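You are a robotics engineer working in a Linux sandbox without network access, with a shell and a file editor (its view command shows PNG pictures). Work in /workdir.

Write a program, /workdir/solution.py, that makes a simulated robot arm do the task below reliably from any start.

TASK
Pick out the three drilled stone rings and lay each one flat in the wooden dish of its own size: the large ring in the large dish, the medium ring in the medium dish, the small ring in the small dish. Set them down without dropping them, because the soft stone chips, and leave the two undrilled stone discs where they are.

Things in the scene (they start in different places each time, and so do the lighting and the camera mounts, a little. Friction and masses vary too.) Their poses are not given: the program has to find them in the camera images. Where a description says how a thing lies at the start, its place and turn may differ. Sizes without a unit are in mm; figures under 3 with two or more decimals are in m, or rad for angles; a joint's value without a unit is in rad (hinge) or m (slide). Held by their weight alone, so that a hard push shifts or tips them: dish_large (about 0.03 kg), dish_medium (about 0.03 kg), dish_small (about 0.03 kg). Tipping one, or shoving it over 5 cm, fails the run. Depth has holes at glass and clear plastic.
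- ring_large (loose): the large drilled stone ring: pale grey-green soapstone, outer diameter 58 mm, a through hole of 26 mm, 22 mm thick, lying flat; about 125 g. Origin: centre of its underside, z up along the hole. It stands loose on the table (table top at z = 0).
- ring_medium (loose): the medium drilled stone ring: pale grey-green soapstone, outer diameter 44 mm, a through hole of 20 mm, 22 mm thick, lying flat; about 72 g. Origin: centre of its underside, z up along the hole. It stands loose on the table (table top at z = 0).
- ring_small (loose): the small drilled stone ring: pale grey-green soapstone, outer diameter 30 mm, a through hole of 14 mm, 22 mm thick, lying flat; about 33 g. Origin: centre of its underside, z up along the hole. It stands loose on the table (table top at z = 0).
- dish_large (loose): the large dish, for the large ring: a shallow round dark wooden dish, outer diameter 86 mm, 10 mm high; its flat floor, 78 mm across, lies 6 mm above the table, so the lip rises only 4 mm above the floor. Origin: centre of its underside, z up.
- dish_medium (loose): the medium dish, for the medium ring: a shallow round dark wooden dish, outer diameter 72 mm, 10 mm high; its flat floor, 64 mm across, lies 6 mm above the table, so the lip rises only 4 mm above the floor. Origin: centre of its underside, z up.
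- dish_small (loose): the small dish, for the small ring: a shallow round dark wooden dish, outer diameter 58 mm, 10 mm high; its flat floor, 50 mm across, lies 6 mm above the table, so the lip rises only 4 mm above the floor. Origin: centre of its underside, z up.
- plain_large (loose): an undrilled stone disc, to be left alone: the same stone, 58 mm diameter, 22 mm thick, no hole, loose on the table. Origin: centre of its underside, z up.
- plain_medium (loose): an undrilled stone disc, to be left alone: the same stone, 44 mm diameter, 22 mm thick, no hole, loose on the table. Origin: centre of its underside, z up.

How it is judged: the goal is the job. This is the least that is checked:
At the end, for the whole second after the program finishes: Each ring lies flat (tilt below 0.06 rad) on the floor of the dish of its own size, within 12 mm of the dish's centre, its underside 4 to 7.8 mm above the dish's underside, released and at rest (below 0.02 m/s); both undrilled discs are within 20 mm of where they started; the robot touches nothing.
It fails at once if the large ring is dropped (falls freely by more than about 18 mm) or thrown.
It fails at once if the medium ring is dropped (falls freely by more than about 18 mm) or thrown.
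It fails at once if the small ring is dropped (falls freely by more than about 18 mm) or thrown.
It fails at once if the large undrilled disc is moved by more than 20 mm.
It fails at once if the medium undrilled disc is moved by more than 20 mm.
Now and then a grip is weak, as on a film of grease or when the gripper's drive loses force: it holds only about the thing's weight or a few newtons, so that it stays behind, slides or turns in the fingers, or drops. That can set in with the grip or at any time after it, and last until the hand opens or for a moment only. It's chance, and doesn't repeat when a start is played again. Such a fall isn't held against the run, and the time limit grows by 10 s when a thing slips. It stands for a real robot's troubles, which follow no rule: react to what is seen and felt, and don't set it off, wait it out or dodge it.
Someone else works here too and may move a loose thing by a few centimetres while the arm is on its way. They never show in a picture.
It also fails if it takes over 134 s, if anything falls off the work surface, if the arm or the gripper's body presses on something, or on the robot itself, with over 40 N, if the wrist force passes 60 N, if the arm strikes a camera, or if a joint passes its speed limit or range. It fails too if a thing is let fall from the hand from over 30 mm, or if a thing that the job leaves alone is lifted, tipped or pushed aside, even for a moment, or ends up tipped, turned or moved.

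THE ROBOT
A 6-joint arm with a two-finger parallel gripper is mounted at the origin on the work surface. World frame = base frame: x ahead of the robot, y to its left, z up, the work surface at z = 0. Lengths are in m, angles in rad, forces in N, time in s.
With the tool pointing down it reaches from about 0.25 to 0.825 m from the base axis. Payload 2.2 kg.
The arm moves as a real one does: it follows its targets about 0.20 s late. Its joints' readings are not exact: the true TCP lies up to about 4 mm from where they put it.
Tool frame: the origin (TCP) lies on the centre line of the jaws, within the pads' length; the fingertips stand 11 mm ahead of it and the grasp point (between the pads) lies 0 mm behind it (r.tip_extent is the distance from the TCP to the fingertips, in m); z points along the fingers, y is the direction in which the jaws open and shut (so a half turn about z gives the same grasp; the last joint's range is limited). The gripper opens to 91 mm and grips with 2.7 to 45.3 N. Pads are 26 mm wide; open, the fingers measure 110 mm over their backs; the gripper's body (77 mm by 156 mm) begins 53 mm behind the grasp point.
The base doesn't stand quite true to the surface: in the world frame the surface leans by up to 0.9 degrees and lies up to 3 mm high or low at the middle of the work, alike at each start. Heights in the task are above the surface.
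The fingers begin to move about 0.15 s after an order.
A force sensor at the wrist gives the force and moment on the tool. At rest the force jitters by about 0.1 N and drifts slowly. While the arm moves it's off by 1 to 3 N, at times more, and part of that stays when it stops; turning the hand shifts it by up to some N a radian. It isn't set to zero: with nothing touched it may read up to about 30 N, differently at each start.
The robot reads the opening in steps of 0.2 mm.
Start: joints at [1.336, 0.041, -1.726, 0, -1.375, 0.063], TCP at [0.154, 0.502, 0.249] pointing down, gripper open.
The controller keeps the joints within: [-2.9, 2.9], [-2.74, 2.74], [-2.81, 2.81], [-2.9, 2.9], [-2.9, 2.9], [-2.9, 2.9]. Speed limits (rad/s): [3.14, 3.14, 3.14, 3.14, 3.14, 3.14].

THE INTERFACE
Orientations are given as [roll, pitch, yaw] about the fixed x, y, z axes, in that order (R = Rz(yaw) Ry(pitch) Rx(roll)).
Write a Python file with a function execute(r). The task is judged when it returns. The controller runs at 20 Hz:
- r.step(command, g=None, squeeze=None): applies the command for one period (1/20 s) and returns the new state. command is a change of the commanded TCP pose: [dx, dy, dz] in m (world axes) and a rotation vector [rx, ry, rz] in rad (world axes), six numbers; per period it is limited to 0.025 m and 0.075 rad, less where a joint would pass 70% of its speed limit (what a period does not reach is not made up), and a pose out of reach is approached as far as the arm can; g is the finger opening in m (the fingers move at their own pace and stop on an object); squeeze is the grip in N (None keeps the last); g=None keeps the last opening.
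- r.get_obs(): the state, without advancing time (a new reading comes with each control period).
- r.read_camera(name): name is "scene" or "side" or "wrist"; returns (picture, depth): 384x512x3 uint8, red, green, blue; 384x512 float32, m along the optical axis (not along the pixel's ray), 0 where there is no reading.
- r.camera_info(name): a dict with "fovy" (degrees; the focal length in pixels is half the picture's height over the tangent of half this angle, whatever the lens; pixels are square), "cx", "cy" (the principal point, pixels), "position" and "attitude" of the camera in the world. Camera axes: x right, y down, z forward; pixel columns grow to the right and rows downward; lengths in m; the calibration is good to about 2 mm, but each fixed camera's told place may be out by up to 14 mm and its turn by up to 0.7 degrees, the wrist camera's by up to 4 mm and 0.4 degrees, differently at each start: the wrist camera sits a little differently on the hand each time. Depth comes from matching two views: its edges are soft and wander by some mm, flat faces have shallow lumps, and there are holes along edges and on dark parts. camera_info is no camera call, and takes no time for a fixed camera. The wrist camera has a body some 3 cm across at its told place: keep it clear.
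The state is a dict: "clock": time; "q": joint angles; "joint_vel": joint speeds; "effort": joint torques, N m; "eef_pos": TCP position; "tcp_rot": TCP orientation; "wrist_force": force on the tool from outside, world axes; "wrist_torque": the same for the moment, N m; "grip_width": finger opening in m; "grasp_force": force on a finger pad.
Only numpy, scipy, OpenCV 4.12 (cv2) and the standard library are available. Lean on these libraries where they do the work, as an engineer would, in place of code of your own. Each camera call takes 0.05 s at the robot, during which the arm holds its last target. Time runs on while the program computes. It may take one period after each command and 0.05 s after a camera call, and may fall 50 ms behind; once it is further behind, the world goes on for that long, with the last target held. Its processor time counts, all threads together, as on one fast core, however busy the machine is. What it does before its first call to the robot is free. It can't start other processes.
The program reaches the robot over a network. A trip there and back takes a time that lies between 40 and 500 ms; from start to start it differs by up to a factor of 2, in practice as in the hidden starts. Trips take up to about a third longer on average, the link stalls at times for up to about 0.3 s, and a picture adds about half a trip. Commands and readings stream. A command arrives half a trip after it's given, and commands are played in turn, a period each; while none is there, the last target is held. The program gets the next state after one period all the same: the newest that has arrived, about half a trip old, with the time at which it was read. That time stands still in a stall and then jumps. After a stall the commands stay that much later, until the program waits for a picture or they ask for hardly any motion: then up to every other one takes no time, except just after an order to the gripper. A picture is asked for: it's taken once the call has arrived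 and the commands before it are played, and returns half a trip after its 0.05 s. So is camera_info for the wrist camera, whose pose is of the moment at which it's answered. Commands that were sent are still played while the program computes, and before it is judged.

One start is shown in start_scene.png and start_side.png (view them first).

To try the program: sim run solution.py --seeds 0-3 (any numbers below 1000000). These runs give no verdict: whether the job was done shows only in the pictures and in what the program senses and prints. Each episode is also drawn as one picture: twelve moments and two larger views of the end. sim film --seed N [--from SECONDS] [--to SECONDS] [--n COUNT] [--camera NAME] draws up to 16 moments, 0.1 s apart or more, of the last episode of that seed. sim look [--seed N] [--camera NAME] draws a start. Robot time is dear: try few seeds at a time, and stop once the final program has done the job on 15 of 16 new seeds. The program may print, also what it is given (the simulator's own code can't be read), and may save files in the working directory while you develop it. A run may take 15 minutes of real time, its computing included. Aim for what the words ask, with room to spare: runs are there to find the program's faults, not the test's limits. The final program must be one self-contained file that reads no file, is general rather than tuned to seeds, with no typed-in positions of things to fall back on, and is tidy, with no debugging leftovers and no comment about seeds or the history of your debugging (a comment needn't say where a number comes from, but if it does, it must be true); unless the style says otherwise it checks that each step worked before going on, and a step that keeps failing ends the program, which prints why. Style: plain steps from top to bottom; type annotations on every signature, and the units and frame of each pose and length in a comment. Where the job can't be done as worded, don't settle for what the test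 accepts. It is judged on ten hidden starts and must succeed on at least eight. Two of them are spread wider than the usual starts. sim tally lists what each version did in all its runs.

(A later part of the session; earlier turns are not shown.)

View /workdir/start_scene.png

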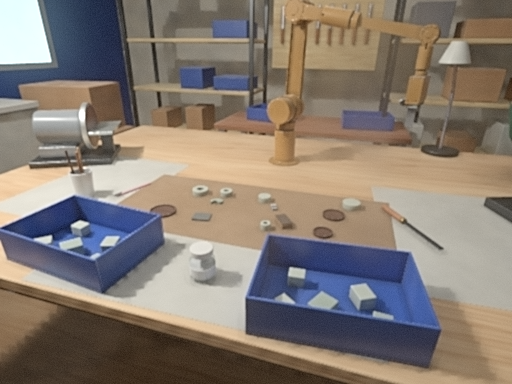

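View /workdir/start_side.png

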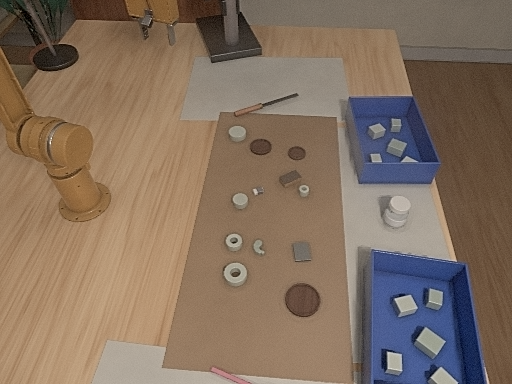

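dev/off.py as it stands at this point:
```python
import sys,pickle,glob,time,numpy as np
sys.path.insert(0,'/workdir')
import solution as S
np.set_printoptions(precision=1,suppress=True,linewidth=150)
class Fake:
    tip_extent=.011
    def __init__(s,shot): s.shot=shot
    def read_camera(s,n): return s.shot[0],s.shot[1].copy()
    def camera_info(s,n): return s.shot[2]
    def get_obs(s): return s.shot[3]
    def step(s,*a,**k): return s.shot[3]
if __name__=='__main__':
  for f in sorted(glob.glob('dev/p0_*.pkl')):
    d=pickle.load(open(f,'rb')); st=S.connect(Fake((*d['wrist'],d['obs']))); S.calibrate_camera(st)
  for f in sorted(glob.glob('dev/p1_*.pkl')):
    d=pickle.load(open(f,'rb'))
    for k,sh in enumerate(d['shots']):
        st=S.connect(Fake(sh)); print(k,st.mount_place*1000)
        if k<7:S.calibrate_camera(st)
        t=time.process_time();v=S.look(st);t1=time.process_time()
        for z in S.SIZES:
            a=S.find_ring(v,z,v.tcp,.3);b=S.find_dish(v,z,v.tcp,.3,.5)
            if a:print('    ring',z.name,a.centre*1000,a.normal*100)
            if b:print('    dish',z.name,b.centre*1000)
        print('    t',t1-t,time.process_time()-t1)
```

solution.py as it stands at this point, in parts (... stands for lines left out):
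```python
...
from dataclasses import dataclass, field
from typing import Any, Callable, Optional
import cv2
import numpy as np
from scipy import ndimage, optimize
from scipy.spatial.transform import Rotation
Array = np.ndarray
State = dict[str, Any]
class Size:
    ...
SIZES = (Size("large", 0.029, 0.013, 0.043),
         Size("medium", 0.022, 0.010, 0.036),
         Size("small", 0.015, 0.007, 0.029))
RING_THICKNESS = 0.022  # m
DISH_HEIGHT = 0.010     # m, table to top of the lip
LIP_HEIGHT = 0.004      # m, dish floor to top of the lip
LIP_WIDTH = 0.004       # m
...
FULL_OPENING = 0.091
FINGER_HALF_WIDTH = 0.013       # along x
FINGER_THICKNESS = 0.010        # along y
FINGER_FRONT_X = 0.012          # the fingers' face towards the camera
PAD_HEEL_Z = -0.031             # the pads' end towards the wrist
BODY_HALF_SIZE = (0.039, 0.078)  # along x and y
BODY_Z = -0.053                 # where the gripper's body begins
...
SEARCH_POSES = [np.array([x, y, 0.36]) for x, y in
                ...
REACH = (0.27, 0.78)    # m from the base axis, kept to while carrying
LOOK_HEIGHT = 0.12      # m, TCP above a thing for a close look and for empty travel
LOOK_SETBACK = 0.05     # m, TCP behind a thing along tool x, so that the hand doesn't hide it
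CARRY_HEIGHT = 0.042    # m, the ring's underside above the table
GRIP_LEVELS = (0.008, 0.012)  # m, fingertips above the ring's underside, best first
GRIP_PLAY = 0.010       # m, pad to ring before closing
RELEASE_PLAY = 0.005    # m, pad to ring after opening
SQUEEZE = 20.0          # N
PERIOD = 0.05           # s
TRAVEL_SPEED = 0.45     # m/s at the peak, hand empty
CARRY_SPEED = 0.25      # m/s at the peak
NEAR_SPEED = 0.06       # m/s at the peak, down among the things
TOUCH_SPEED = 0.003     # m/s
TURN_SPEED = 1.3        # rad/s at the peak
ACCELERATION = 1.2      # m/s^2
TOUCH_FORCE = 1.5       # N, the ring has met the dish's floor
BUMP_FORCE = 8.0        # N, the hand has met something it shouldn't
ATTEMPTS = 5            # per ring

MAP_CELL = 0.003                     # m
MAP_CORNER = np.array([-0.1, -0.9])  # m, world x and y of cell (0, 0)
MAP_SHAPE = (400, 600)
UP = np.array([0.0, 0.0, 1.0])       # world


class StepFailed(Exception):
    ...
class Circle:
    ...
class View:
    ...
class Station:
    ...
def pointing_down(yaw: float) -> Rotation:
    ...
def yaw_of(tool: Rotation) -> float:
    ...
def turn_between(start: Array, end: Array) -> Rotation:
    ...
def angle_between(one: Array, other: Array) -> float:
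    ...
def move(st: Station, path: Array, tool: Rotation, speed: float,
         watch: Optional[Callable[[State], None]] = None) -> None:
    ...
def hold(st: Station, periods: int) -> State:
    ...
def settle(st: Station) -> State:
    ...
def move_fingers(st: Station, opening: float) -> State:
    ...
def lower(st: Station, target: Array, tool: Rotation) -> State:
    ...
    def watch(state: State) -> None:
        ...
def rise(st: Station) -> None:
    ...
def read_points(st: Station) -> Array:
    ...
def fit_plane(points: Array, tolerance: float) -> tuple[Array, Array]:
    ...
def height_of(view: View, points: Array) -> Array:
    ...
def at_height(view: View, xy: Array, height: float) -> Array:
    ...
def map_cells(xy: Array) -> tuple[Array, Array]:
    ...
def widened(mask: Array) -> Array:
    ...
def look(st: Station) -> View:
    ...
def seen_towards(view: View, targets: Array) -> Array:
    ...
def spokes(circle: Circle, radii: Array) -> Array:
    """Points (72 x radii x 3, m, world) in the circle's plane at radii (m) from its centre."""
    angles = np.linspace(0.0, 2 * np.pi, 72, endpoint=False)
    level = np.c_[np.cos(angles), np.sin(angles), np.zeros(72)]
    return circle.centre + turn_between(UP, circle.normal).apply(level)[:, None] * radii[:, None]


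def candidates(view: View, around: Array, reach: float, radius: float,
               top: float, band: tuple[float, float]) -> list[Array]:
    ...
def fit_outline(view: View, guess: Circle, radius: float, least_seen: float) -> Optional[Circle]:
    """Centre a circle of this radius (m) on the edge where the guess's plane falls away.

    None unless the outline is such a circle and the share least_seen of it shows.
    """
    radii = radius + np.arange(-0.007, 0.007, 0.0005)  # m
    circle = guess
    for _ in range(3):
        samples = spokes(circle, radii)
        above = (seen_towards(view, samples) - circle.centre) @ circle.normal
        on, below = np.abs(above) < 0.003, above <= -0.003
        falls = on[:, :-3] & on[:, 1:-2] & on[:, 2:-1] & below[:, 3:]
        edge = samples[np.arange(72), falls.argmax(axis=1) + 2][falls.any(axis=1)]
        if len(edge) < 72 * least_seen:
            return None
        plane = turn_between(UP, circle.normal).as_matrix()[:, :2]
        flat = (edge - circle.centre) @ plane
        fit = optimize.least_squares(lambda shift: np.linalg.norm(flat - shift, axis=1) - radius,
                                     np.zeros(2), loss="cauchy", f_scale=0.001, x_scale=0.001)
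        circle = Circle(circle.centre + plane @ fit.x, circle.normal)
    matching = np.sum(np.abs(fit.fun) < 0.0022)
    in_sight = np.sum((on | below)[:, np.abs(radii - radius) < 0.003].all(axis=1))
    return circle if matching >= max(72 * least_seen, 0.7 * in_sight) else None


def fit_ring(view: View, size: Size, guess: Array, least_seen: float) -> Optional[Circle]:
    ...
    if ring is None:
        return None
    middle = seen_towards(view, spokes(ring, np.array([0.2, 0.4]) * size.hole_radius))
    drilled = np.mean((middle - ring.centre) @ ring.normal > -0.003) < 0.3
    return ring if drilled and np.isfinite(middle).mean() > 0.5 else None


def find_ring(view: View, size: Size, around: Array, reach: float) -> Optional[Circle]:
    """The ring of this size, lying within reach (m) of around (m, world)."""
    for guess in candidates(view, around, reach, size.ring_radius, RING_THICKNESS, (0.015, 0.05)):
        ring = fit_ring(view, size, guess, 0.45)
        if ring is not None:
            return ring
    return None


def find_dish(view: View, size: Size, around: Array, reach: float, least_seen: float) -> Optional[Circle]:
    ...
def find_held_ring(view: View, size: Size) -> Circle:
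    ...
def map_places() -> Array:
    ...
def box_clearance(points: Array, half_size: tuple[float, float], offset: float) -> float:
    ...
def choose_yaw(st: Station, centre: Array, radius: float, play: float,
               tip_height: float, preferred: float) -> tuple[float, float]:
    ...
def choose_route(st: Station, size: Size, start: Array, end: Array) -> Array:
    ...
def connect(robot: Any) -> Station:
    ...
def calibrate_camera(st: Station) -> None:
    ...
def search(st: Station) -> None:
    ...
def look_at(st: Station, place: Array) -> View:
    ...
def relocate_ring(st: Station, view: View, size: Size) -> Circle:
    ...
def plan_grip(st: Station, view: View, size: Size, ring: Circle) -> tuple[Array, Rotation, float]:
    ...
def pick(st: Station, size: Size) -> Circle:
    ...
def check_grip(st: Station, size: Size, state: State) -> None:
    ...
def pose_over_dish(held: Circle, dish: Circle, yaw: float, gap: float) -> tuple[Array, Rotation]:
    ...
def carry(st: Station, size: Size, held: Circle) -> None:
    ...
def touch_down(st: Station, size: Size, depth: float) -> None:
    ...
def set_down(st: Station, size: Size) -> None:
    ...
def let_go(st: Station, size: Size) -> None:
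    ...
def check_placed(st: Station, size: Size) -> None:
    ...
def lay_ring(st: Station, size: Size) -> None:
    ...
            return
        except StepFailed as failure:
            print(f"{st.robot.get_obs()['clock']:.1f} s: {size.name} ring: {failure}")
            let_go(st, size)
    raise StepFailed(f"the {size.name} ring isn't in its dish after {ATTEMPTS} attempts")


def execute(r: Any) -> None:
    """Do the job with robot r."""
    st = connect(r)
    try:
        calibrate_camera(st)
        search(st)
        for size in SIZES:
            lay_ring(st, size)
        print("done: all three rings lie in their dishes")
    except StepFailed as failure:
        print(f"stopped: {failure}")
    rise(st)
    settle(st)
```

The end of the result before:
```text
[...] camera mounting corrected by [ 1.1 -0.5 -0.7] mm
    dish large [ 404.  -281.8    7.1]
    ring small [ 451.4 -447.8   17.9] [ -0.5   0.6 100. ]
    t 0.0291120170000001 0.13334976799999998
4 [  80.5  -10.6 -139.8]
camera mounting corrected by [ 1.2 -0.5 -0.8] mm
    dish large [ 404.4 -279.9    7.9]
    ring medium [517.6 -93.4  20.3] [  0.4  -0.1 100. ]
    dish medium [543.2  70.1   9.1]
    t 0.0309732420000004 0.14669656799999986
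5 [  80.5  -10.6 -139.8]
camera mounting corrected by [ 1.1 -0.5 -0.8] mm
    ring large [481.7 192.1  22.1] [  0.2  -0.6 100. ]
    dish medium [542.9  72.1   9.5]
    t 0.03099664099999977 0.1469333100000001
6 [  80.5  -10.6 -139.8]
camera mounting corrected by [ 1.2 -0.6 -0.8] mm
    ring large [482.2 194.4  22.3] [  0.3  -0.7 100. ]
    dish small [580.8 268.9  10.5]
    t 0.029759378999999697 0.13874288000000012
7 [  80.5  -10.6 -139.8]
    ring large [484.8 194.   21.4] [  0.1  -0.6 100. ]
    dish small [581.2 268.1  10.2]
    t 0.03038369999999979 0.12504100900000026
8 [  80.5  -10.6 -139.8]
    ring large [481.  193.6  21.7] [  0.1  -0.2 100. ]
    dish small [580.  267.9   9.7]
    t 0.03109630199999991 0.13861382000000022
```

```bash
cd /workdir; cat > dev/dbg.py <<'E'
from off import *
d=pickle.load(open(sorted(glob.glob('dev/p1_*.pkl'))[0],'rb'))
st=S.connect(Fake(d['shots'][2]));S.calibrate_camera(st);v=S.look(st);z=S.SIZES[0]
c=S.candidates(v,v.tcp,.3,z.ring_radius,.022,(.015,.05));print(np.array(c)*1000)
import cv2
o=S.fit_outline
def fo(view,g,r,l):
    a=o(view,g,r,l);print(g,a);return a
S.fit_outline=fo
print(S.fit_ring(v,z,c[0],.45))
E
python3 dev/dbg.py
```

```text
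camera mounting corrected by [-0.3  2.7  0.4] mm
[[ 431.1 -294.5   20.2]
 [ 455.1  -32.5   22.6]
 [ 471.1  -30.5   22.6]
 [ 613.1  -40.5   22.6]
 [ 293.1 -452.5   18.8]
 [ 277.1 -166.5   21.4]]
Circle(centre=array([ 0.4, -0.3,  0. ]), normal=array([ 0., -0.,  1.])) None
None
```

```bash
cd /workdir; cat >> dev/dbg.py <<'E'
g=S.Circle(c[0],S.UP);radii=z.ring_radius+np.arange(-.007,.007,.0005)
ab=(S.seen_towards(v,S.spokes(g,radii))-g.centre)@g.normal
np.set_printoptions(precision=0,linewidth=200,threshold=10000);print(ab[::3]*1000)
E
python3 dev/dbg.py
```

```text
camera mounting corrected by [-0.3  2.7  0.4] mm
[[ 431.1 -294.5   20.2]
 [ 455.1  -32.5   22.6]
 [ 471.1  -30.5   22.6]
 [ 613.1  -40.5   22.6]
 [ 293.1 -452.5   18.8]
 [ 277.1 -166.5   21.4]]
Circle(centre=array([ 0.4, -0.3,  0. ]), normal=array([ 0., -0.,  1.])) None
None
[[ -1.  -1.  -1.  -1.  -1.  -1.  -1.  -1.  -2.  -2.  -8.  -8.  -8. -16. -16. -20. -20. -20. -21. -21. -22. -22. -21. -21. -21. -21. -21. -21.]
 [ -1.  -1.  -1.  -1.  -1.  -1.  -1.  -2.  -2.  -2.  -2.  -2.  -8.  -8.  -8. -18. -19. -21. -21. -21. -21. -21. -21. -21. -21. -22. -22. -22.]
 [ -1.  -1.  -0.  -0.  -0.  -1.  -1.  -1.  -2.  -2.  -3.  -3.  -6. -12. -12. -12. -18. -21. -21. -21. -21. -21. -21. -21. -21. -21. -21. -21.]
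 [ -0.  -0.  -0.  -1.  -1.  -1.  -2.  -2.  -2.  -2.  -4.  -4. -12. -18. -18. -18. -20. -21. -21. -21. -21. -21. -21. -21. -21. -21. -22. -22.]
 [ -1.  -1.  -1.  -1.  -1.  -1.  -2.  -2.  -2.  -2.  -2.  -6. -13. -13. -18. -18. -20. -21. -21. -21. -21. -21. -21. -22. -22. -22. -21. -21.]
 [ -0.  -1.  -1.  -1.  -1.  -1.  -1.  -1.  -1.  -2.  -2.  -5.  -5.  -5. -16. -16. -20. -20. -20. -21. -21. -21. -21. -21. -21. -21. -21. -21.]
 [ -0.  -0.  -0.  -0.  -0.  -1.  -1.  -3.  -3.  -3. -11. -11. -17. -17. -17. -20. -20. -21. -21. -21. -21. -21. -21. -21. -20. -20. -20. -20.]
 [ -1.  -1.  -1.  -1.  -1.  -1.  -1.  -1.  -1.  -2.  -2.  -2.  -5.  -5. -13. -14. -14. -18. -18. -18. -21. -21. -21. -21. -21. -21. -21. -21.]
 [ -1.  -1.  -1.  -1.  -1.  -1.  -1.  -1.  -1.  -1.  -2.  -2.  -3.  -6.  -6. -11. -11. -11. -20. -20. -20. -20. -20. -20. -20. -20. -20. -20.]
 [ -1.  -1.  -1.  -1.  -1.  -1.  -1.  -0.  -0.  -0.  -0.  -4.  -4.  -4.  -8. -15. -15. -15. -20. -20. -20. -21. -20. -20. -20. -20. -21. -21.]
 [ -1.  -1.  -1.  -1.  -1.  -1.  -1.  -1.  -1.  -2.  -2.  -2.  -2.  -4.  -9.  -9. -18. -18. -18. -21. -21. -21. -21. -21. -21. -21. -21. -21.]
 [ -1.  -1.  -1.  -1.  -1.  -1.  -1.  -1.  -1.  -4.  -4.  -4. -16. -16. -16. -21. -21. -21. -22. -22. -22. -22. -22. -22. -22. -22. -22. -22.]
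 [ -0.  -0.  -1.  -1.  -1.  -1.  -1.  -1.  -1.  -1.  -4.  -4.  -4. -12. -12. -19. -19. -19. -21. -21. -21. -21. -21. -21. -21. -21. -21. -21.]
 [ -1.  -1.  -2.  -2.  -2.  -2.  -2.  -1.  -1.  -3.  -3.  -3.  -8.  -8.  -8. -18. -18. -18. -21. -21. -21. -21. -21. -21. -21. -21. -20. -20.]
 [ -1.  -1.  -1.  -1.  -1.  -1.  -1.  -2.  -2.  -2.  -2.  -5.  -5. -11. -11. -11. -20. -20. -20. -21. -21. -22. -22. -22. -22. -22. -21. -21.]
 [ -1.  -1.  -1.  -1.  -1.  -1.  -1.  -1.  -1.  -1.  -1.  -4.  -4.  -9. -15. -15. -21. -21. -21. -21. -21. -21. -22. -22. -22. -22. -22. -22.]
 [ -1.  -1.  -1.  -1.  -1.  -2.  -2.  -2.  -4.  -4.  -4. -10. -13. -13. -18. -18. -18. -21. -22. -22. -22. -22. -22. -22. -22. -22. -22. -22.]
 [ -2.  -2.  -2.  -2.  -2.  -2.  -2.  -4.  -4.  -4. -13. -13. -13. -19. -19. -21. -21. -21. -22. -22. -22. -22. -22. -22. -22. -22. -22. -22.]
 [ -1.  -1.  -1.  -1.  -1.  -1.  -1.  -1.  -3.  -3.  -6.  -6.  -6. -13. -13. -19. -19. -19. -20. -20. -22. -22. -22. -22. -22. -22. -22. -22.]
 [ -1.  -1.  -1.  -1.  -1.  -1.  -1.  -2.  -2.  -4.  -4.  -4. -12. -12. -13. -18. -18. -22. -22. -22. -22. -22. -22. -22. -22. -22. -22. -22.]
 [ -1.  -1.  -1.  -1.  -1.  -1.  -1.  -3.  -3.  -3.  -5.  -8. -16. -16. -16. -20. -21. -21. -21. -21. -21. -22. -22. -22. -22. -22. -22. -22.]
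 [ -1.  -1.  -1.  -1.  -1.  -1.  -1.  -2.  -2.  -3.  -3.  -8. -15. -15. -19. -19. -22. -22. -22. -21. -21. -22. -22. -22. -22. -22. -22. -22.]
 [ -0.  -0.  -1.  -1.  -1.  -1.  -1.  -1.  -2.  -2.  -6.  -6.  -6. -18. -18. -18. -21. -21. -21. -22. -22. -22. -22. -22. -22. -22. -22. -22.]
 [ -2.  -2.  -1.  -1.  -1.  -2.  -2.  -2.  -2.  -2.  -6.  -6. -15. -15. -15. -20. -20. -21. -21. -22. -22. -22. -21. -21. -21. -21. -21. -21.]]
```

```bash
cd /workdir; python3 - <<'E'
s=open('solution.py').read()
old=s[s.index("    radii = radius + np.arange(-0.007"):s.index("def find_ring(")]
new='''    pixel = np.linalg.norm(guess.centre - view.origin) / view.lens[0, 0]  # m
    radius -= pixel  # a soft depth edge starts to fall early
    radii = radius + np.arange(-0.007, 0.007, 0.0005)  # m
    plane = turn_between(UP, guess.normal).as_matrix()[:, :2]
    circle = guess
    for _ in range(3):
        samples = spokes(circle, radii)
        above = (seen_towards(view, samples) - circle.centre) @ circle.normal
        on, below = np.abs(above) < 0.003, above <= -0.003
        falls = on[:, :-3] & on[:, 1:-2] & on[:, 2:-1] & below[:, 3:]
        edge = samples[np.arange(SPOKES), falls.argmax(axis=1) + 2][falls.any(axis=1)]
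        if len(edge) < SPOKES * least_seen:
            return None
        flat = (edge - circle.centre) @ plane
        fit = optimize.least_squares(lambda shift: np.linalg.norm(flat - shift, axis=1) - radius,
                                     np.zeros(2), loss="cauchy", f_scale=0.0015, x_scale=0.001)
        circle = Circle(circle.centre + plane @ fit.x, circle.normal)
    matching = np.sum(np.abs(fit.fun) < 0.0012 + pixel)
    in_sight = np.sum((on | below)[:, np.abs(radii - radius) < 0.003].all(axis=1))
    return circle if matching >= max(SPOKES * least_seen, 0.7 * in_sight) else None


def fit_ring(view: View, size: Size, guess: Array, least_seen: float) -> Optional[Circle]:
    """The top of a drilled ring of this size near guess (m, world), level or not."""
    whole = np.arange(0.004, size.ring_radius + 0.004, 0.001)                    # m, radii
    face = np.linspace(size.hole_radius + 0.0025, size.ring_radius - 0.003, 8)  # m, radii
    ring = Circle(guess, UP)
    for radii in (whole, face):
        points = seen_towards(view, spokes(ring, radii))
        points = points[(np.linalg.norm(points - ring.centre, axis=-1) < size.ring_radius + 0.012)
                        & (height_of(view, points) > DISH_HEIGHT + 0.003)]
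        if len(points) < 100:
            return None
        point, normal = fit_plane(points, 0.0015)
        in_plane = ring.centre - normal * ((ring.centre - point) @ normal)
        ring = fit_outline(view, Circle(in_plane, normal), size.ring_radius, least_seen)
        if ring is None:
            return None
    middle = seen_towards(view, spokes(ring, np.array([0.2, 0.4]) * size.hole_radius))
    drilled = np.mean((middle - ring.centre) @ ring.normal > -0.003) < 0.3
    return ring if drilled and np.isfinite(middle).mean() > 0.5 else None


'''
s=s.replace(old,new)
s=s.replace("(72 x radii","(SPOKES x radii").replace("np.pi, 72,","np.pi, SPOKES,").replace("np.zeros(72)","np.zeros(SPOKES)")
s=s.replace("MAP_CELL = ","SPOKES = 72                          # directions in which an outline is sampled\nMAP_CELL = ",1)
open('solution.py','w').write(s)
E
python3 dev/off.py | grep -v -e mount -e '  t '
cat > dev/mk.py <<'E'
import sys
s=open('/workdir/solution.py').read().replace('def execute(','def execute0(')
s+='''

class Rec:
    def __init__(s,r): s.r=r; s.tip_extent=r.tip_extent; s.log=[]; s.shots=[]; s.info=None
    def step(s,c,g=None,squeeze=None):
        o=s.r.step(c,g=g,squeeze=squeeze); s.log.append((np.array(c),g,o)); return o
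    def get_obs(s): return s.r.get_obs()
    def camera_info(s,n):
        i=s.r.camera_info(n)
        if s.info is None: s.info=(i,s.r.get_obs())
        return i
    def read_camera(s,n):
        a=s.r.read_camera(n); s.shots.append((a[0],a[1].copy(),s.r.get_obs())); return a
def execute(r):
    import pickle,os
    R=Rec(r); tag='%d'%abs(r.get_obs()['wrist_force'][0]*1e4); print('tag',tag)
    try: execute0(R)
    finally: pickle.dump(dict(log=R.log,shots=R.shots,info=R.info),open('/workdir/dev/rec_%s.pkl'%tag,'wb'))
'''
open('/workdir/dev/run.py','w').write(s)
E
python3 dev/mk.py; sim run dev/run.py --seeds 0-1
```

```text
0 [  80.5  -10.6 -139.8]
    dish small [331.7 402.5  12.8]
1 [  80.5  -10.6 -139.8]
    ring large [ 430.8 -290.5   18.3] [  0.1  -1.4 100. ]
    dish large [ 384.2 -191.2    7.9]
    dish medium [ 550.2 -280.9    6.2]
2 [  80.5  -10.6 -139.8]
    ring large [ 430.7 -294.2   19.2] [  0.4  -0.8 100. ]
    dish large [ 383.4 -193.5    8.4]
    dish medium [ 550.7 -284.4    7. ]
3 [  80.5  -10.6 -139.8]
    ring large [ 431.1 -293.9   19. ] [  0.4  -1.2 100. ]
    dish large [ 384.5 -194.2    8.1]
    dish medium [ 550.5 -284.7    6.6]
4 [  80.5  -10.6 -139.8]
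    ring large [ 432.1 -291.1   18.8] [  0.3  -0.1 100. ]
    dish large [ 385.4 -192.     8. ]
5 [  80.5  -10.6 -139.8]
6 [  80.5  -10.6 -139.8]
7 [  80.5  -10.6 -139.8]
    dish small [330.2 402.2  12.6]
8 [  80.5  -10.6 -139.8]
    dish small [333.  405.2  13. ]
0 [  80.5  -10.6 -139.8]
    ring large [465.1 202.4  22.6] [  0.7  -1.1 100. ]
    dish medium [542.1  72.7   9.9]
    dish small [579.6 268.1  10.8]
1 [  80.5  -10.6 -139.8]
    ring large [466.2 199.5  22. ] [ -0.  -1. 100.]
    dish large [ 403.3 -280.7    8.3]
    ring medium [517.7 -92.8  20.6] [  0.5   1.1 100. ]
    dish medium [542.7  70.7   9.4]
    dish small [579.9 265.6  10.3]
2 [  80.5  -10.6 -139.8]
    dish large [ 403.9 -282.3    7.6]
    ring medium [518.6 -96.1  19.9] [ -0.4  -1.  100. ]
    ring small [ 452.1 -449.    18.5] [ -0.4   1.3 100. ]
3 [  80.5  -10.6 -139.8]
    dish large [ 404.1 -281.7    7.1]
    ring small [ 451.7 -447.6   18.1] [ -0.7   0.4 100. ]
4 [  80.5  -10.6 -139.8]
    dish large [ 404.3 -278.9    7.9]
    ring medium [518.4 -93.6  20.3] [  0.3  -0.3 100. ]
    dish medium [543.1  69.5   9. ]
5 [  80.5  -10.6 -139.8]
    ring large [482.5 192.4  22.2] [  0.2  -0.5 100. ]
    dish medium [542.9  72.1   9.5]
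6 [  80.5  -10.6 -139.8]
    ring large [481.8 194.5  22.4] [  0.4  -0.6 100. ]
    dish small [579.7 269.   10.4]
7 [  80.5  -10.6 -139.8]
    ring large [483.7 193.6  21.5] [ -0.1  -0.5 100. ]
    dish small [581.2 268.1  10.2]
8 [  80.5  -10.6 -139.8]
    ring large [481.  193.7  21.8] [  0.1  -0.1 100. ]
    dish small [579.1 268.1   9.7]
seed 0: ran (65.42 s, 1.37 s of it while the program computed)
  peaks (forces smoothed over 0.04 s; joint_speed as a share of its limit): {'wrist_N': 6.35, 'joint_speed': 0.24}
  printed:
    tag 37275
    camera mounting corrected by [ 0.6 -1.4  0.6] mm
       held [ 0.1 -0.1 -3.6] planned [-0.  0. -3.] n [ 0.001  0.003 -1.   ]
       held [ 0.4 -0.  -3.6] n [ 0.001  0.002 -1.   ] dish [ 582.  -236.8    6.8] to go [ -0.9  -3.8 -35.7]
       held [ 0.3  0.  -3.6] n [ 0.001  0.002 -1.   ] dish [ 582.  -237.3    6.8] to go [-0.2 -0.2 -8. ]
       touch after 2.7
    28.8 s: the large ring is in its dish, 0.7 mm off centre, 0.0 mm above the floor, tilted 0.002 rad
       held [ 0.2 -0.2 -3.9] planned [-0. -0. -3.] n [ 0.004 -0.005 -1.   ]
       held [ 0.2 -0.2 -3.9] n [ 0.    -0.005 -1.   ] dish [623.7   0.7   8.2] to go [ -1.2  -1.6 -35.3]
       held [ 0.3 -0.2 -3.9] n [ 0.002 -0.006 -1.   ] dish [6.239e+02 5.000e-01 8.200e+00] to go [ 0.4 -0.6 -8. ]
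       touch after 2.9
    46.8 s: the medium ring is in its dish, 0.3 mm off centre, -0.0 mm above the floor, tilted 0.002 rad
       held [ 0.2 -0.1 -3.9] planned [ 0.  0. -3.] n [-0.001  0.009 -1.   ]
       held [ 0.4 -0.  -4. ] n [ 0.001 -0.002 -1.   ] dish [554.6 125.9   9.1] to go [ -1.5  -2.8 -35.9]
       held [ 0.4  0.1 -4. ] n [-0.001  0.001 -1.   ] dish [554.8 125.8   9.1] to go [ 0.2  0.6 -8. ]
       touch after 2.6
    63.6 s: the small ring is in its dish, 0.4 mm off centre, -0.1 mm above the floor, tilted 0.003 rad
    done: all three rings lie in their dishes
seed 1: ran (56.27 s, 1.26 s of it while the program computed)
  peaks (forces smoothed over 0.04 s; joint_speed as a share of its limit): {'wrist_N': 8.65, 'joint_speed': 0.23}
  printed:
    tag 10597
    camera mounting corrected by [-0.3  2.7  0.4] mm
       held [ 0.1  0.5 -3.7] planned [ 0.  0. -3.] n [ 0.004 -0.002 -1.   ]
       held [ 0.1  0.1 -3.7] n [ 0.005 -0.003 -1.   ] dish [ 384.1 -192.9    7.8] to go [ -2.8  -0.4 -37.7]
       held [ 0.1  0.2 -3.7] n [ 0.005 -0.002 -1.   ] dish [ 384.4 -193.2    7.8] to go [ 0.3 -0.6 -8. ]
       touch after 2.7
    20.9 s: the large ring is in its dish, 0.4 mm off centre, -0.0 mm above the floor, tilted 0.007 rad
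       held [ 0.2  0.2 -4. ] planned [-0.  0. -3.] n [-0.002 -0.003 -1.   ]
       held [ 0.4  0.2 -3.9] n [-0.001 -0.001 -1.   ] dish [ 551.5 -284.8    6.9] to go [ -1.2  -2.6 -36.9]
       held [ 0.4  0.  -4. ] n [ 0.     0.001 -1.   ] dish [ 551.5 -285.     6.7] to go [-0.2  0.1 -8.2]
       touch after 2.7
    37.0 s: the medium ring is in its dish, 0.3 mm off centre, -0.2 mm above the floor, tilted 0.009 rad
       held [ 0.1  0.2 -4.1] planned [-0. -0. -3.] n [ 0.001  0.001 -1.   ]
       held [ 0.   0.1 -4.1] n [ 0.002  0.003 -1.   ] dish [331.7 403.9  12. ] to go [ -0.6   1.7 -39. ]
       held [-0.  -0.1 -4.1] n [-0.    -0.001 -1.   ] dish [331.5 403.6  11.9] to go [ 0.2 -0.7 -8.1]
       touch after 2.7
    54.5 s: the small ring is in its dish, 0.7 mm off centre, -0.0 mm above the floor, tilted 0.001 rad
    done: all three rings lie in their dishes
seed 0 drawn, picture: /workdir/pics/film_8_0.png
seed 1 drawn, picture: /workdir/pics/film_8_1.png
2 run
```

View /workdir/pics/film_8_0.png

```bash
cd /workdir; cat > dev/rv.py <<'E'
import sys,pickle,cv2,numpy as np
np.set_printoptions(precision=1,suppress=True,linewidth=170)
d=pickle.load(open('dev/rec_%s.pkl'%sys.argv[1],'rb'))
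if sys.argv[2]=='log':
    a,b=map(float,sys.argv[3:5])
    for c,g,o in d['log']:
        if a<=o['clock']<=b: print('%.2f'%o['clock'],c[:3]*1000,g,o['eef_pos']*1000,o['wrist_force'],'%.1f %.1f'%(o['grip_width']*1000,o['grasp_force']))
else:
    a,b=map(float,sys.argv[3:5]);t=[]
    for i,(im,de,o) in enumerate(d['shots']):
        if a<=o['clock']<=b:
            im=im[...,::-1].copy();im[de==0]=(255,0,255);cv2.putText(im,'%d %.1f'%(i,o['clock']),(5,25),0,.8,(0,255,255),2);t.append(im)
    while len(t)%4:t.append(t[0]*0)
    cv2.imwrite('dev/a.png',np.vstack([np.hstack(t[i:i+4]) for i in range(0,len(t),4)]))
E
python3 dev/rv.py 37275 im 0 30;python3 dev/rv.py 37275 log 15 27.5 | awk 'NR%2==0'
```

View /workdir/dev/a.png

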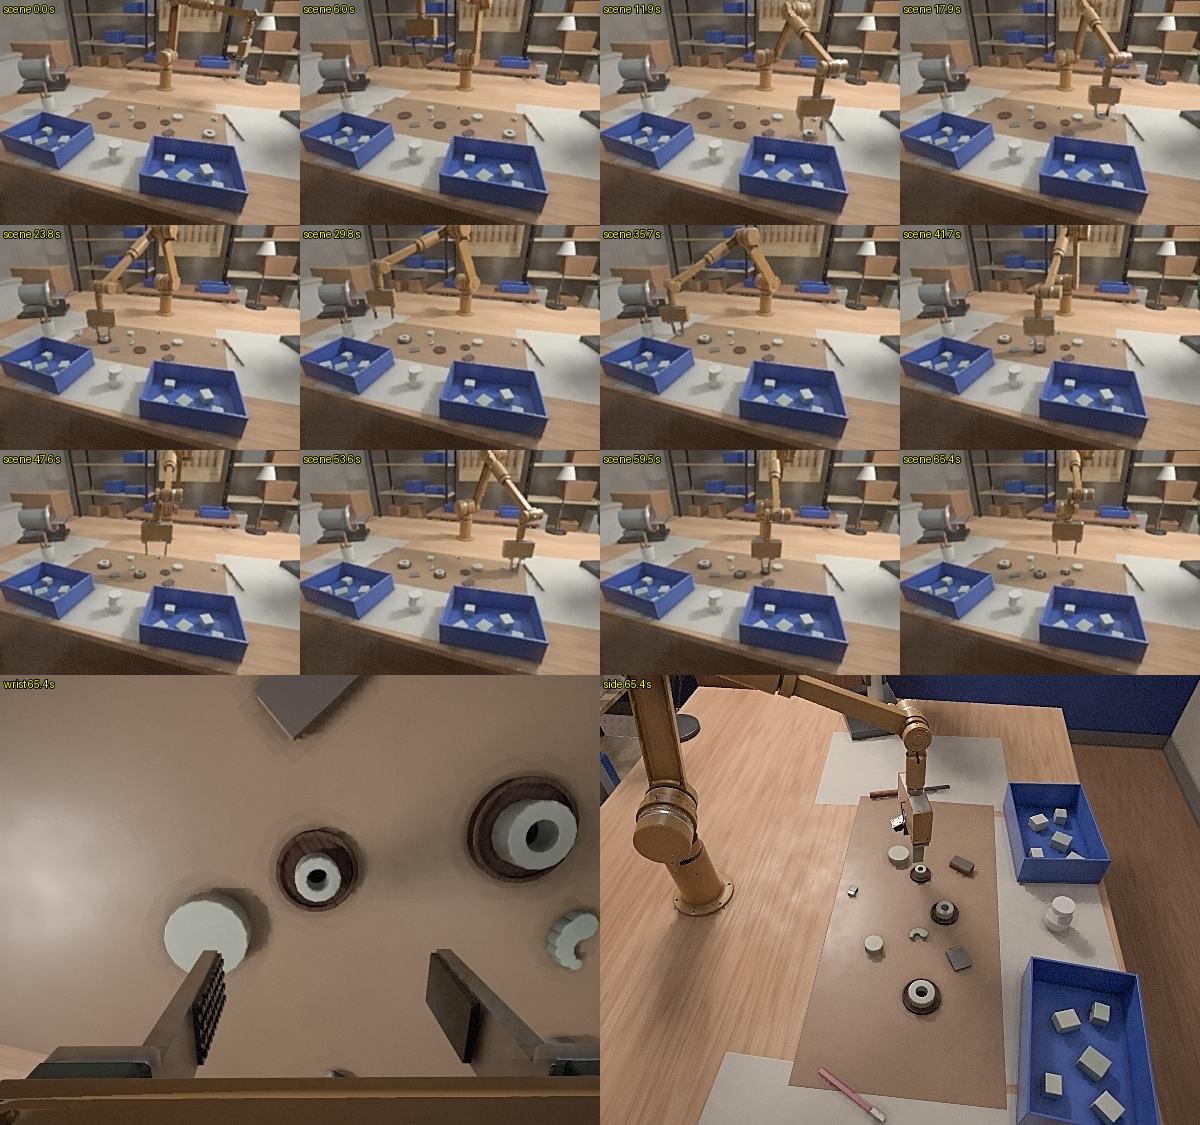

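```text
15.08 [0.  0.  1.3] None [615.1 361.8  19.2] [  4.4   6.7 -11.9] 58.2 20.0
15.18 [0. 0. 0.] None [615.1 361.8  19.2] [  4.5   6.6 -11.9] 58.2 20.0
15.28 [0. 0. 0.] None [614.9 361.7  19.2] [  5.1   7.  -13.1] 58.2 20.0
15.51 [0. 0. 0.] None [613.9 361.1  23.4] [  4.4   6.5 -13.1] 58.2 20.0
15.61 [0. 0. 0.] None [614.  361.1  24.7] [  4.7   6.4 -13.2] 58.2 20.0
15.71 [0. 0. 0.] None [614.  361.1  25.3] [  5.    6.8 -13. ] 58.2 20.0
16.07 [0.  0.  3.4] None [613.9 361.1  25.9] [  4.8   6.6 -13.4] 58.2 20.0
16.17 [0.  0.  5.4] None [613.9 361.1  26. ] [  4.7   6.7 -13.3] 58.2 20.0
16.27 [0.  0.  4.7] None [613.6 360.9  27.4] [  4.6   6.2 -13.7] 58.2 20.0
16.37 [0.  0.  1.3] None [614.2 361.1  33.5] [  4.6   5.6 -13.6] 58.2 20.0
16.40 [-0.7 -0.3  0. ] None [614.5 361.2  36.4] [  3.8   5.9 -13.1] 58.2 20.0
16.56 [-1.7 -0.7  0. ] None [615.5 361.9  50.3] [  4.2   6.4 -12.9] 58.2 20.0
16.67 [-2.6 -1.1  0. ] None [615.6 361.9  54.9] [  4.5   6.9 -12.7] 58.2 20.0
16.77 [-3.4 -1.5  0. ] None [615.5 361.9  56.9] [  4.2   6.5 -13.4] 58.2 20.0
16.87 [-4.2 -1.8  0. ] None [615.9 362.1  60.2] [  5.5   6.7 -12.5] 58.2 20.0
16.97 [-5.  -2.1  0. ] None [611.1 360.   60.4] [  4.1   6.  -12.7] 58.2 20.0
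17.07 [-5.7 -2.5  0. ] None [604.6 357.2  58.7] [  4.8   5.9 -13.1] 58.2 20.0
17.17 [-6.4 -2.8  0. ] None [597.1 354.1  57.7] [  4.7   6.9 -12.6] 58.2 20.0
17.27 [-7.  -3.2  0. ] None [588.3 350.4  57.5] [  4.7   6.4 -12.7] 58.2 20.0
17.37 [-7.5 -3.5  0. ] None [578.4 346.2  57.6] [  4.8   6.5 -13.6] 58.2 20.0
17.47 [-8.  -3.8  0. ] None [567.1 341.3  57.7] [  5.2   6.6 -13.7] 58.2 20.0
17.57 [-8.4 -4.3  0. ] None [554.5 335.7  57.8] [  4.5   8.5 -14.5] 58.2 20.0
17.66 [-8.7 -4.8  0. ] None [541.8 330.   57.9] [  4.2   7.9 -12.9] 58.2 20.0
17.77 [-8.9 -5.4  0. ] None [525.7 322.4  57.9] [  4.2   6.7 -13.7] 58.2 20.0
17.87 [-8.8 -6.3  0. ] None [509.8 314.6  58. ] [  5.2   7.5 -13.3] 58.2 20.0
17.97 [-8.4 -7.4  0. ] None [493.1 305.9  58.1] [  4.6   7.9 -12.3] 58.2 20.0
18.07 [-7.4 -8.8  0. ] None [475.9 296.1  58.2] [  4.4   7.8 -12.9] 58.2 20.0
18.17 [ -5.3 -10.5   0. ] None [458.4 284.9  58.3] [  4.5   6.4 -13.9] 58.2 20.0
18.27 [ -1.9 -11.8   0. ] None [440.9 272.6  58.4] [  4.6   6.2 -13.6] 58.2 20.0
18.37 [  1.9 -12.    0. ] None [424.  258.6  58.4] [  4.7   6.7 -11.7] 58.2 20.0
18.47 [  4.3 -11.5   0. ] None [410.4 240.8  58.5] [  4.2   7.1 -14.1] 58.2 20.0
18.56 [  5.6 -11.1   0. ] None [402.2 221.8  58.4] [  2.5   7.  -11.5] 58.2 20.0
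18.67 [  6.2 -10.8   0. ] None [399.1 197.4  58.3] [  4.1   6.1 -13.9] 58.2 20.0
18.77 [  6.3 -10.7   0. ] None [402.3 174.6  58.2] [  3.9   6.1 -12.4] 58.2 20.0
18.87 [  6.  -10.8   0. ] None [409.7 152.2  58.1] [  4.4   8.3 -14. ] 58.2 20.0
18.97 [  5.5 -11.    0. ] None [417.2 129.3  57.3] [  3.7   6.9 -14. ] 58.2 20.0
19.07 [  4.7 -11.1   0. ] None [426.6 107.2  56.1] [  2.8   6.2 -13.6] 58.2 20.0
19.17 [  3.9 -11.2   0. ] None [438.9  86.1  56.2] [  4.2   6.  -12.5] 58.2 20.0
19.26 [  3.2 -11.2   0. ] None [450.   66.6  56.4] [  3.    6.6 -13.4] 58.2 20.0
19.37 [  2.7 -11.    0. ] None [462.1  43.1  56.4] [  4.7   6.5 -14.2] 58.2 20.0
19.47 [  2.6 -10.7   0. ] None [472.   21.1  56.5] [  3.6   6.4 -13.6] 58.2 20.0
19.57 [  2.8 -10.2   0. ] None [479.7  -1.1  56.5] [  4.9   6.1 -13.4] 58.2 20.0
19.67 [ 3.2 -9.7  0. ] None [486.4 -23.2  56.5] [  4.5   7.1 -14.2] 58.2 20.0
19.77 [ 3.5 -9.   0. ] None [492.4 -44.9  56.6] [  4.6   6.1 -12.8] 58.2 20.0
19.87 [ 3.8 -8.4  0. ] None [498.1 -66.   56.7] [  3.6   5.3 -14.2] 58.2 20.0
19.97 [ 4.  -7.6  0. ] None [504.1 -86.1  56.8] [  4.5   5.5 -12.8] 58.2 20.0
20.07 [ 3.9 -6.9  0. ] None [ 510.6 -105.2   56.9] [  5.    6.4 -14.3] 58.2 20.0
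20.17 [ 3.8 -6.2  0. ] None [ 517.7 -123.1   56.9] [  4.7   5.6 -12.9] 58.2 20.0
20.27 [ 3.6 -5.5  0. ] None [ 525.3 -139.6   57. ] [  4.7   5.5 -12.8] 58.2 20.0
20.37 [ 3.2 -4.8  0. ] None [ 533.1 -154.8   57.1] [  4.3   5.8 -12.6] 58.2 20.0
20.47 [ 2.8 -4.2  0. ] None [ 540.9 -168.6   57.1] [  4.1   6.3 -13. ] 58.2 20.0
20.57 [ 2.4 -3.4  0. ] None [ 548.4 -181.    57.2] [  4.7   6.5 -13.2] 58.2 20.0
20.67 [ 1.9 -2.7  0. ] None [ 555.5 -192.2   57.2] [  4.8   6.6 -13.8] 58.2 20.0
20.77 [ 1.3 -1.9  0. ] None [ 562.8 -203.    57.4] [  3.8   6.6 -13.6] 58.2 20.0
20.87 [ 0.8 -1.1  0. ] None [ 569.1 -212.6   57.3] [  5.    6.4 -13.3] 58.2 20.0
20.97 [ 0.2 -0.2  0. ] None [ 573.9 -220.3   57. ] [  5.1   5.9 -13.6] 58.2 20.0
21.07 [0. 0. 0.] None [ 577.6 -226.1   56.8] [  4.9   6.1 -13. ] 58.2 20.0
21.17 [0. 0. 0.] None [ 580.1 -230.1   56.8] [  5.    6.5 -12.9] 58.2 20.0
21.40 [0. 0. 0.] None [ 582.4 -233.3   56.9] [  4.6   6.9 -13. ] 58.2 20.0
21.49 [0. 0. 0.] None [ 582.7 -233.3   56.9] [  4.4   6.9 -13.2] 58.2 20.0
21.87 [-0.  -0.1 -1. ] None [ 582.9 -233.5   56.9] [  4.7   6.9 -13. ] 58.2 20.0
21.96 [-0.1 -0.3 -2. ] None [ 582.9 -233.6   56.9] [  4.8   7.  -13.2] 58.2 20.0
22.07 [-0.1 -0.4 -2.6] None [ 582.7 -233.6   56.5] [  4.9   6.8 -12.7] 58.2 20.0
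22.17 [-0.1 -0.4 -2.8] None [ 582.2 -233.6   55. ] [  4.6   6.9 -13.1] 58.2 20.0
22.26 [-0.1 -0.4 -2.6] None [ 581.9 -233.8   52.3] [  4.2   6.7 -12.7] 58.2 20.0
22.37 [-0.1 -0.3 -2. ] None [ 582.8 -234.7   47.8] [  4.5   7.5 -13. ] 58.2 20.0
22.46 [-0.  -0.1 -1. ] None [ 583.3 -235.4   43.5] [  4.4   7.1 -13.1] 58.2 20.0
22.57 [0. 0. 0.] None [ 583.7 -236.2   38.5] [  4.5   6.6 -12.7] 58.2 20.0
22.66 [0. 0. 0.] None [ 584.  -236.7   35. ] [  4.3   6.6 -13.1] 58.2 20.0
22.77 [0. 0. 0.] None [ 584.1 -237.1   32.4] [  4.6   6.5 -12.9] 58.2 20.0
22.99 [0. 0. 0.] None [ 583.4 -237.4   30.6] [  4.2   6.8 -13.1] 58.2 20.0
23.08 [0. 0. 0.] None [ 582.7 -237.3   29.9] [  4.4   6.5 -12.9] 58.2 20.0
23.19 [0. 0. 0.] None [ 582.4 -237.3   29.5] [  4.5   6.5 -13. ] 58.2 20.0
23.29 [0. 0. 0.] None [ 582.2 -237.3   29.4] [  4.6   6.7 -13. ] 58.2 20.0
23.39 [0. 0. 0.] None [ 582.1 -237.3   29.3] [  4.5   6.7 -13.1] 58.2 20.0
23.87 [-0.  -0.  -0.9] None [ 582.  -237.3   29.2] [  4.5   6.7 -13.1] 58.2 20.0
23.97 [-0.1 -0.1 -2.1] None [ 582.  -237.3   29.1] [  4.5   6.7 -13. ] 58.2 20.0
24.06 [0. 0. 0.] None [ 581.9 -237.3   28.9] [  4.3   6.7 -13.2] 58.2 20.0
24.06 [0. 0. 0.] None [ 581.9 -237.3   28.9] [  4.3   6.7 -13.2] 58.2 20.0
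24.06 [0. 0. 0.] None [ 581.9 -237.3   28.9] [  4.3   6.7 -13.2] 58.2 20.0
24.62 [0. 0. 0.] None [ 581.8 -237.5   23.3] [  4.6   6.8 -12.9] 58.2 20.0
24.72 [0. 0. 0.] None [ 581.8 -237.5   23.2] [  4.5   6.6 -13. ] 58.2 20.0
24.82 [-0.  -0.  -0.2] None [ 581.8 -237.5   23.2] [  4.4   6.6 -12.9] 58.2 20.0
24.91 [-0.  -0.  -0.2] None [ 581.8 -237.5   23.2] [  4.4   6.6 -12.9] 58.2 20.0
25.02 [-0.  -0.  -0.2] None [ 581.8 -237.6   23.1] [  4.5   6.7 -12.8] 58.2 20.0
25.12 [-0.  -0.  -0.2] None [ 581.9 -237.6   22.9] [  4.5   6.4 -13. ] 58.2 20.0
25.21 [-0.  -0.  -0.2] None [ 581.9 -237.6   22.7] [  4.6   6.6 -12.8] 58.2 20.0
25.32 [-0.  -0.  -0.2] None [ 582.  -237.6   22.4] [  4.5   6.6 -13. ] 58.2 20.0
25.41 [-0.  -0.  -0.2] None [ 582.  -237.6   22.2] [  4.5   6.9 -13.1] 58.2 20.0
25.52 [-0.  -0.  -0.2] None [ 582.1 -237.6   21.9] [  4.7   6.6 -13.1] 58.2 20.0
25.62 [-0.  -0.  -0.2] None [ 581.9 -237.6   21.4] [  4.8   6.4 -13.2] 58.2 20.0
25.72 [0. 0. 0.] 0.068 [ 581.7 -237.5   21.3] [  4.4   7.  -10. ] 58.2 20.0
25.82 [0. 0. 0.] None [ 581.7 -237.5   21.3] [ 4.4  6.8 -9.9] 58.2 20.0
25.91 [0. 0. 0.] None [ 581.9 -237.6   21.3] [ 3.1  7.3 -5.3] 58.2 20.0
26.12 [0. 0. 0.] None [ 581.8 -237.7   20.1] [  4.7   6.5 -11.6] 67.6 0.0
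26.23 [0. 0. 0.] None [ 581.7 -237.9   20. ] [  4.6   6.6 -11.7] 68.0 0.0
26.32 [0.  0.  1.3] None [ 581.7 -237.9   20. ] [  4.5   6.6 -11.8] 68.0 0.0
26.43 [0.  0.  5.5] None [ 581.7 -237.9   20. ] [  4.6   6.5 -11.9] 68.0 0.0
26.52 [0.  0.  8.3] None [ 581.7 -237.9   20. ] [  4.6   6.7 -11.7] 68.0 0.0
26.62 [0.  0.  9.8] None [ 581.1 -237.7   20.9] [  4.4   6.7 -12.3] 68.0 0.0
26.73 [0.  0.  9.8] None [ 578.7 -236.8   28.6] [  4.2   6.1 -12.3] 68.0 0.0
26.82 [0.  0.  8.3] None [ 576.9 -236.1   42.4] [  2.8   6.3 -12.9] 68.0 0.0
26.92 [0.  0.  5.5] None [ 578.6 -236.6   60.4] [  4.6   7.3 -12.4] 68.0 0.0
26.92 [0.  0.  1.3] None [ 578.6 -236.6   60.4] [  4.6   7.3 -12.4] 68.0 0.0
26.92 [-1.  -0.3  0. ] None [ 578.6 -236.6   60.4] [  4.6   7.3 -12.4] 68.0 0.0
27.23 [-3.8 -1.2  0. ] None [ 581.4 -237.9  104.4] [  4.6   6.6 -11.6] 68.0 0.0
27.32 [-4.3 -1.4  0. ] None [ 580.9 -237.7  108.4] [  5.    7.2 -12.3] 68.0 0.0
27.43 [-2.7 -0.9  0. ] None [ 581.1 -237.7  113.6] [  4.4   6.7 -11.7] 68.0 0.0
```

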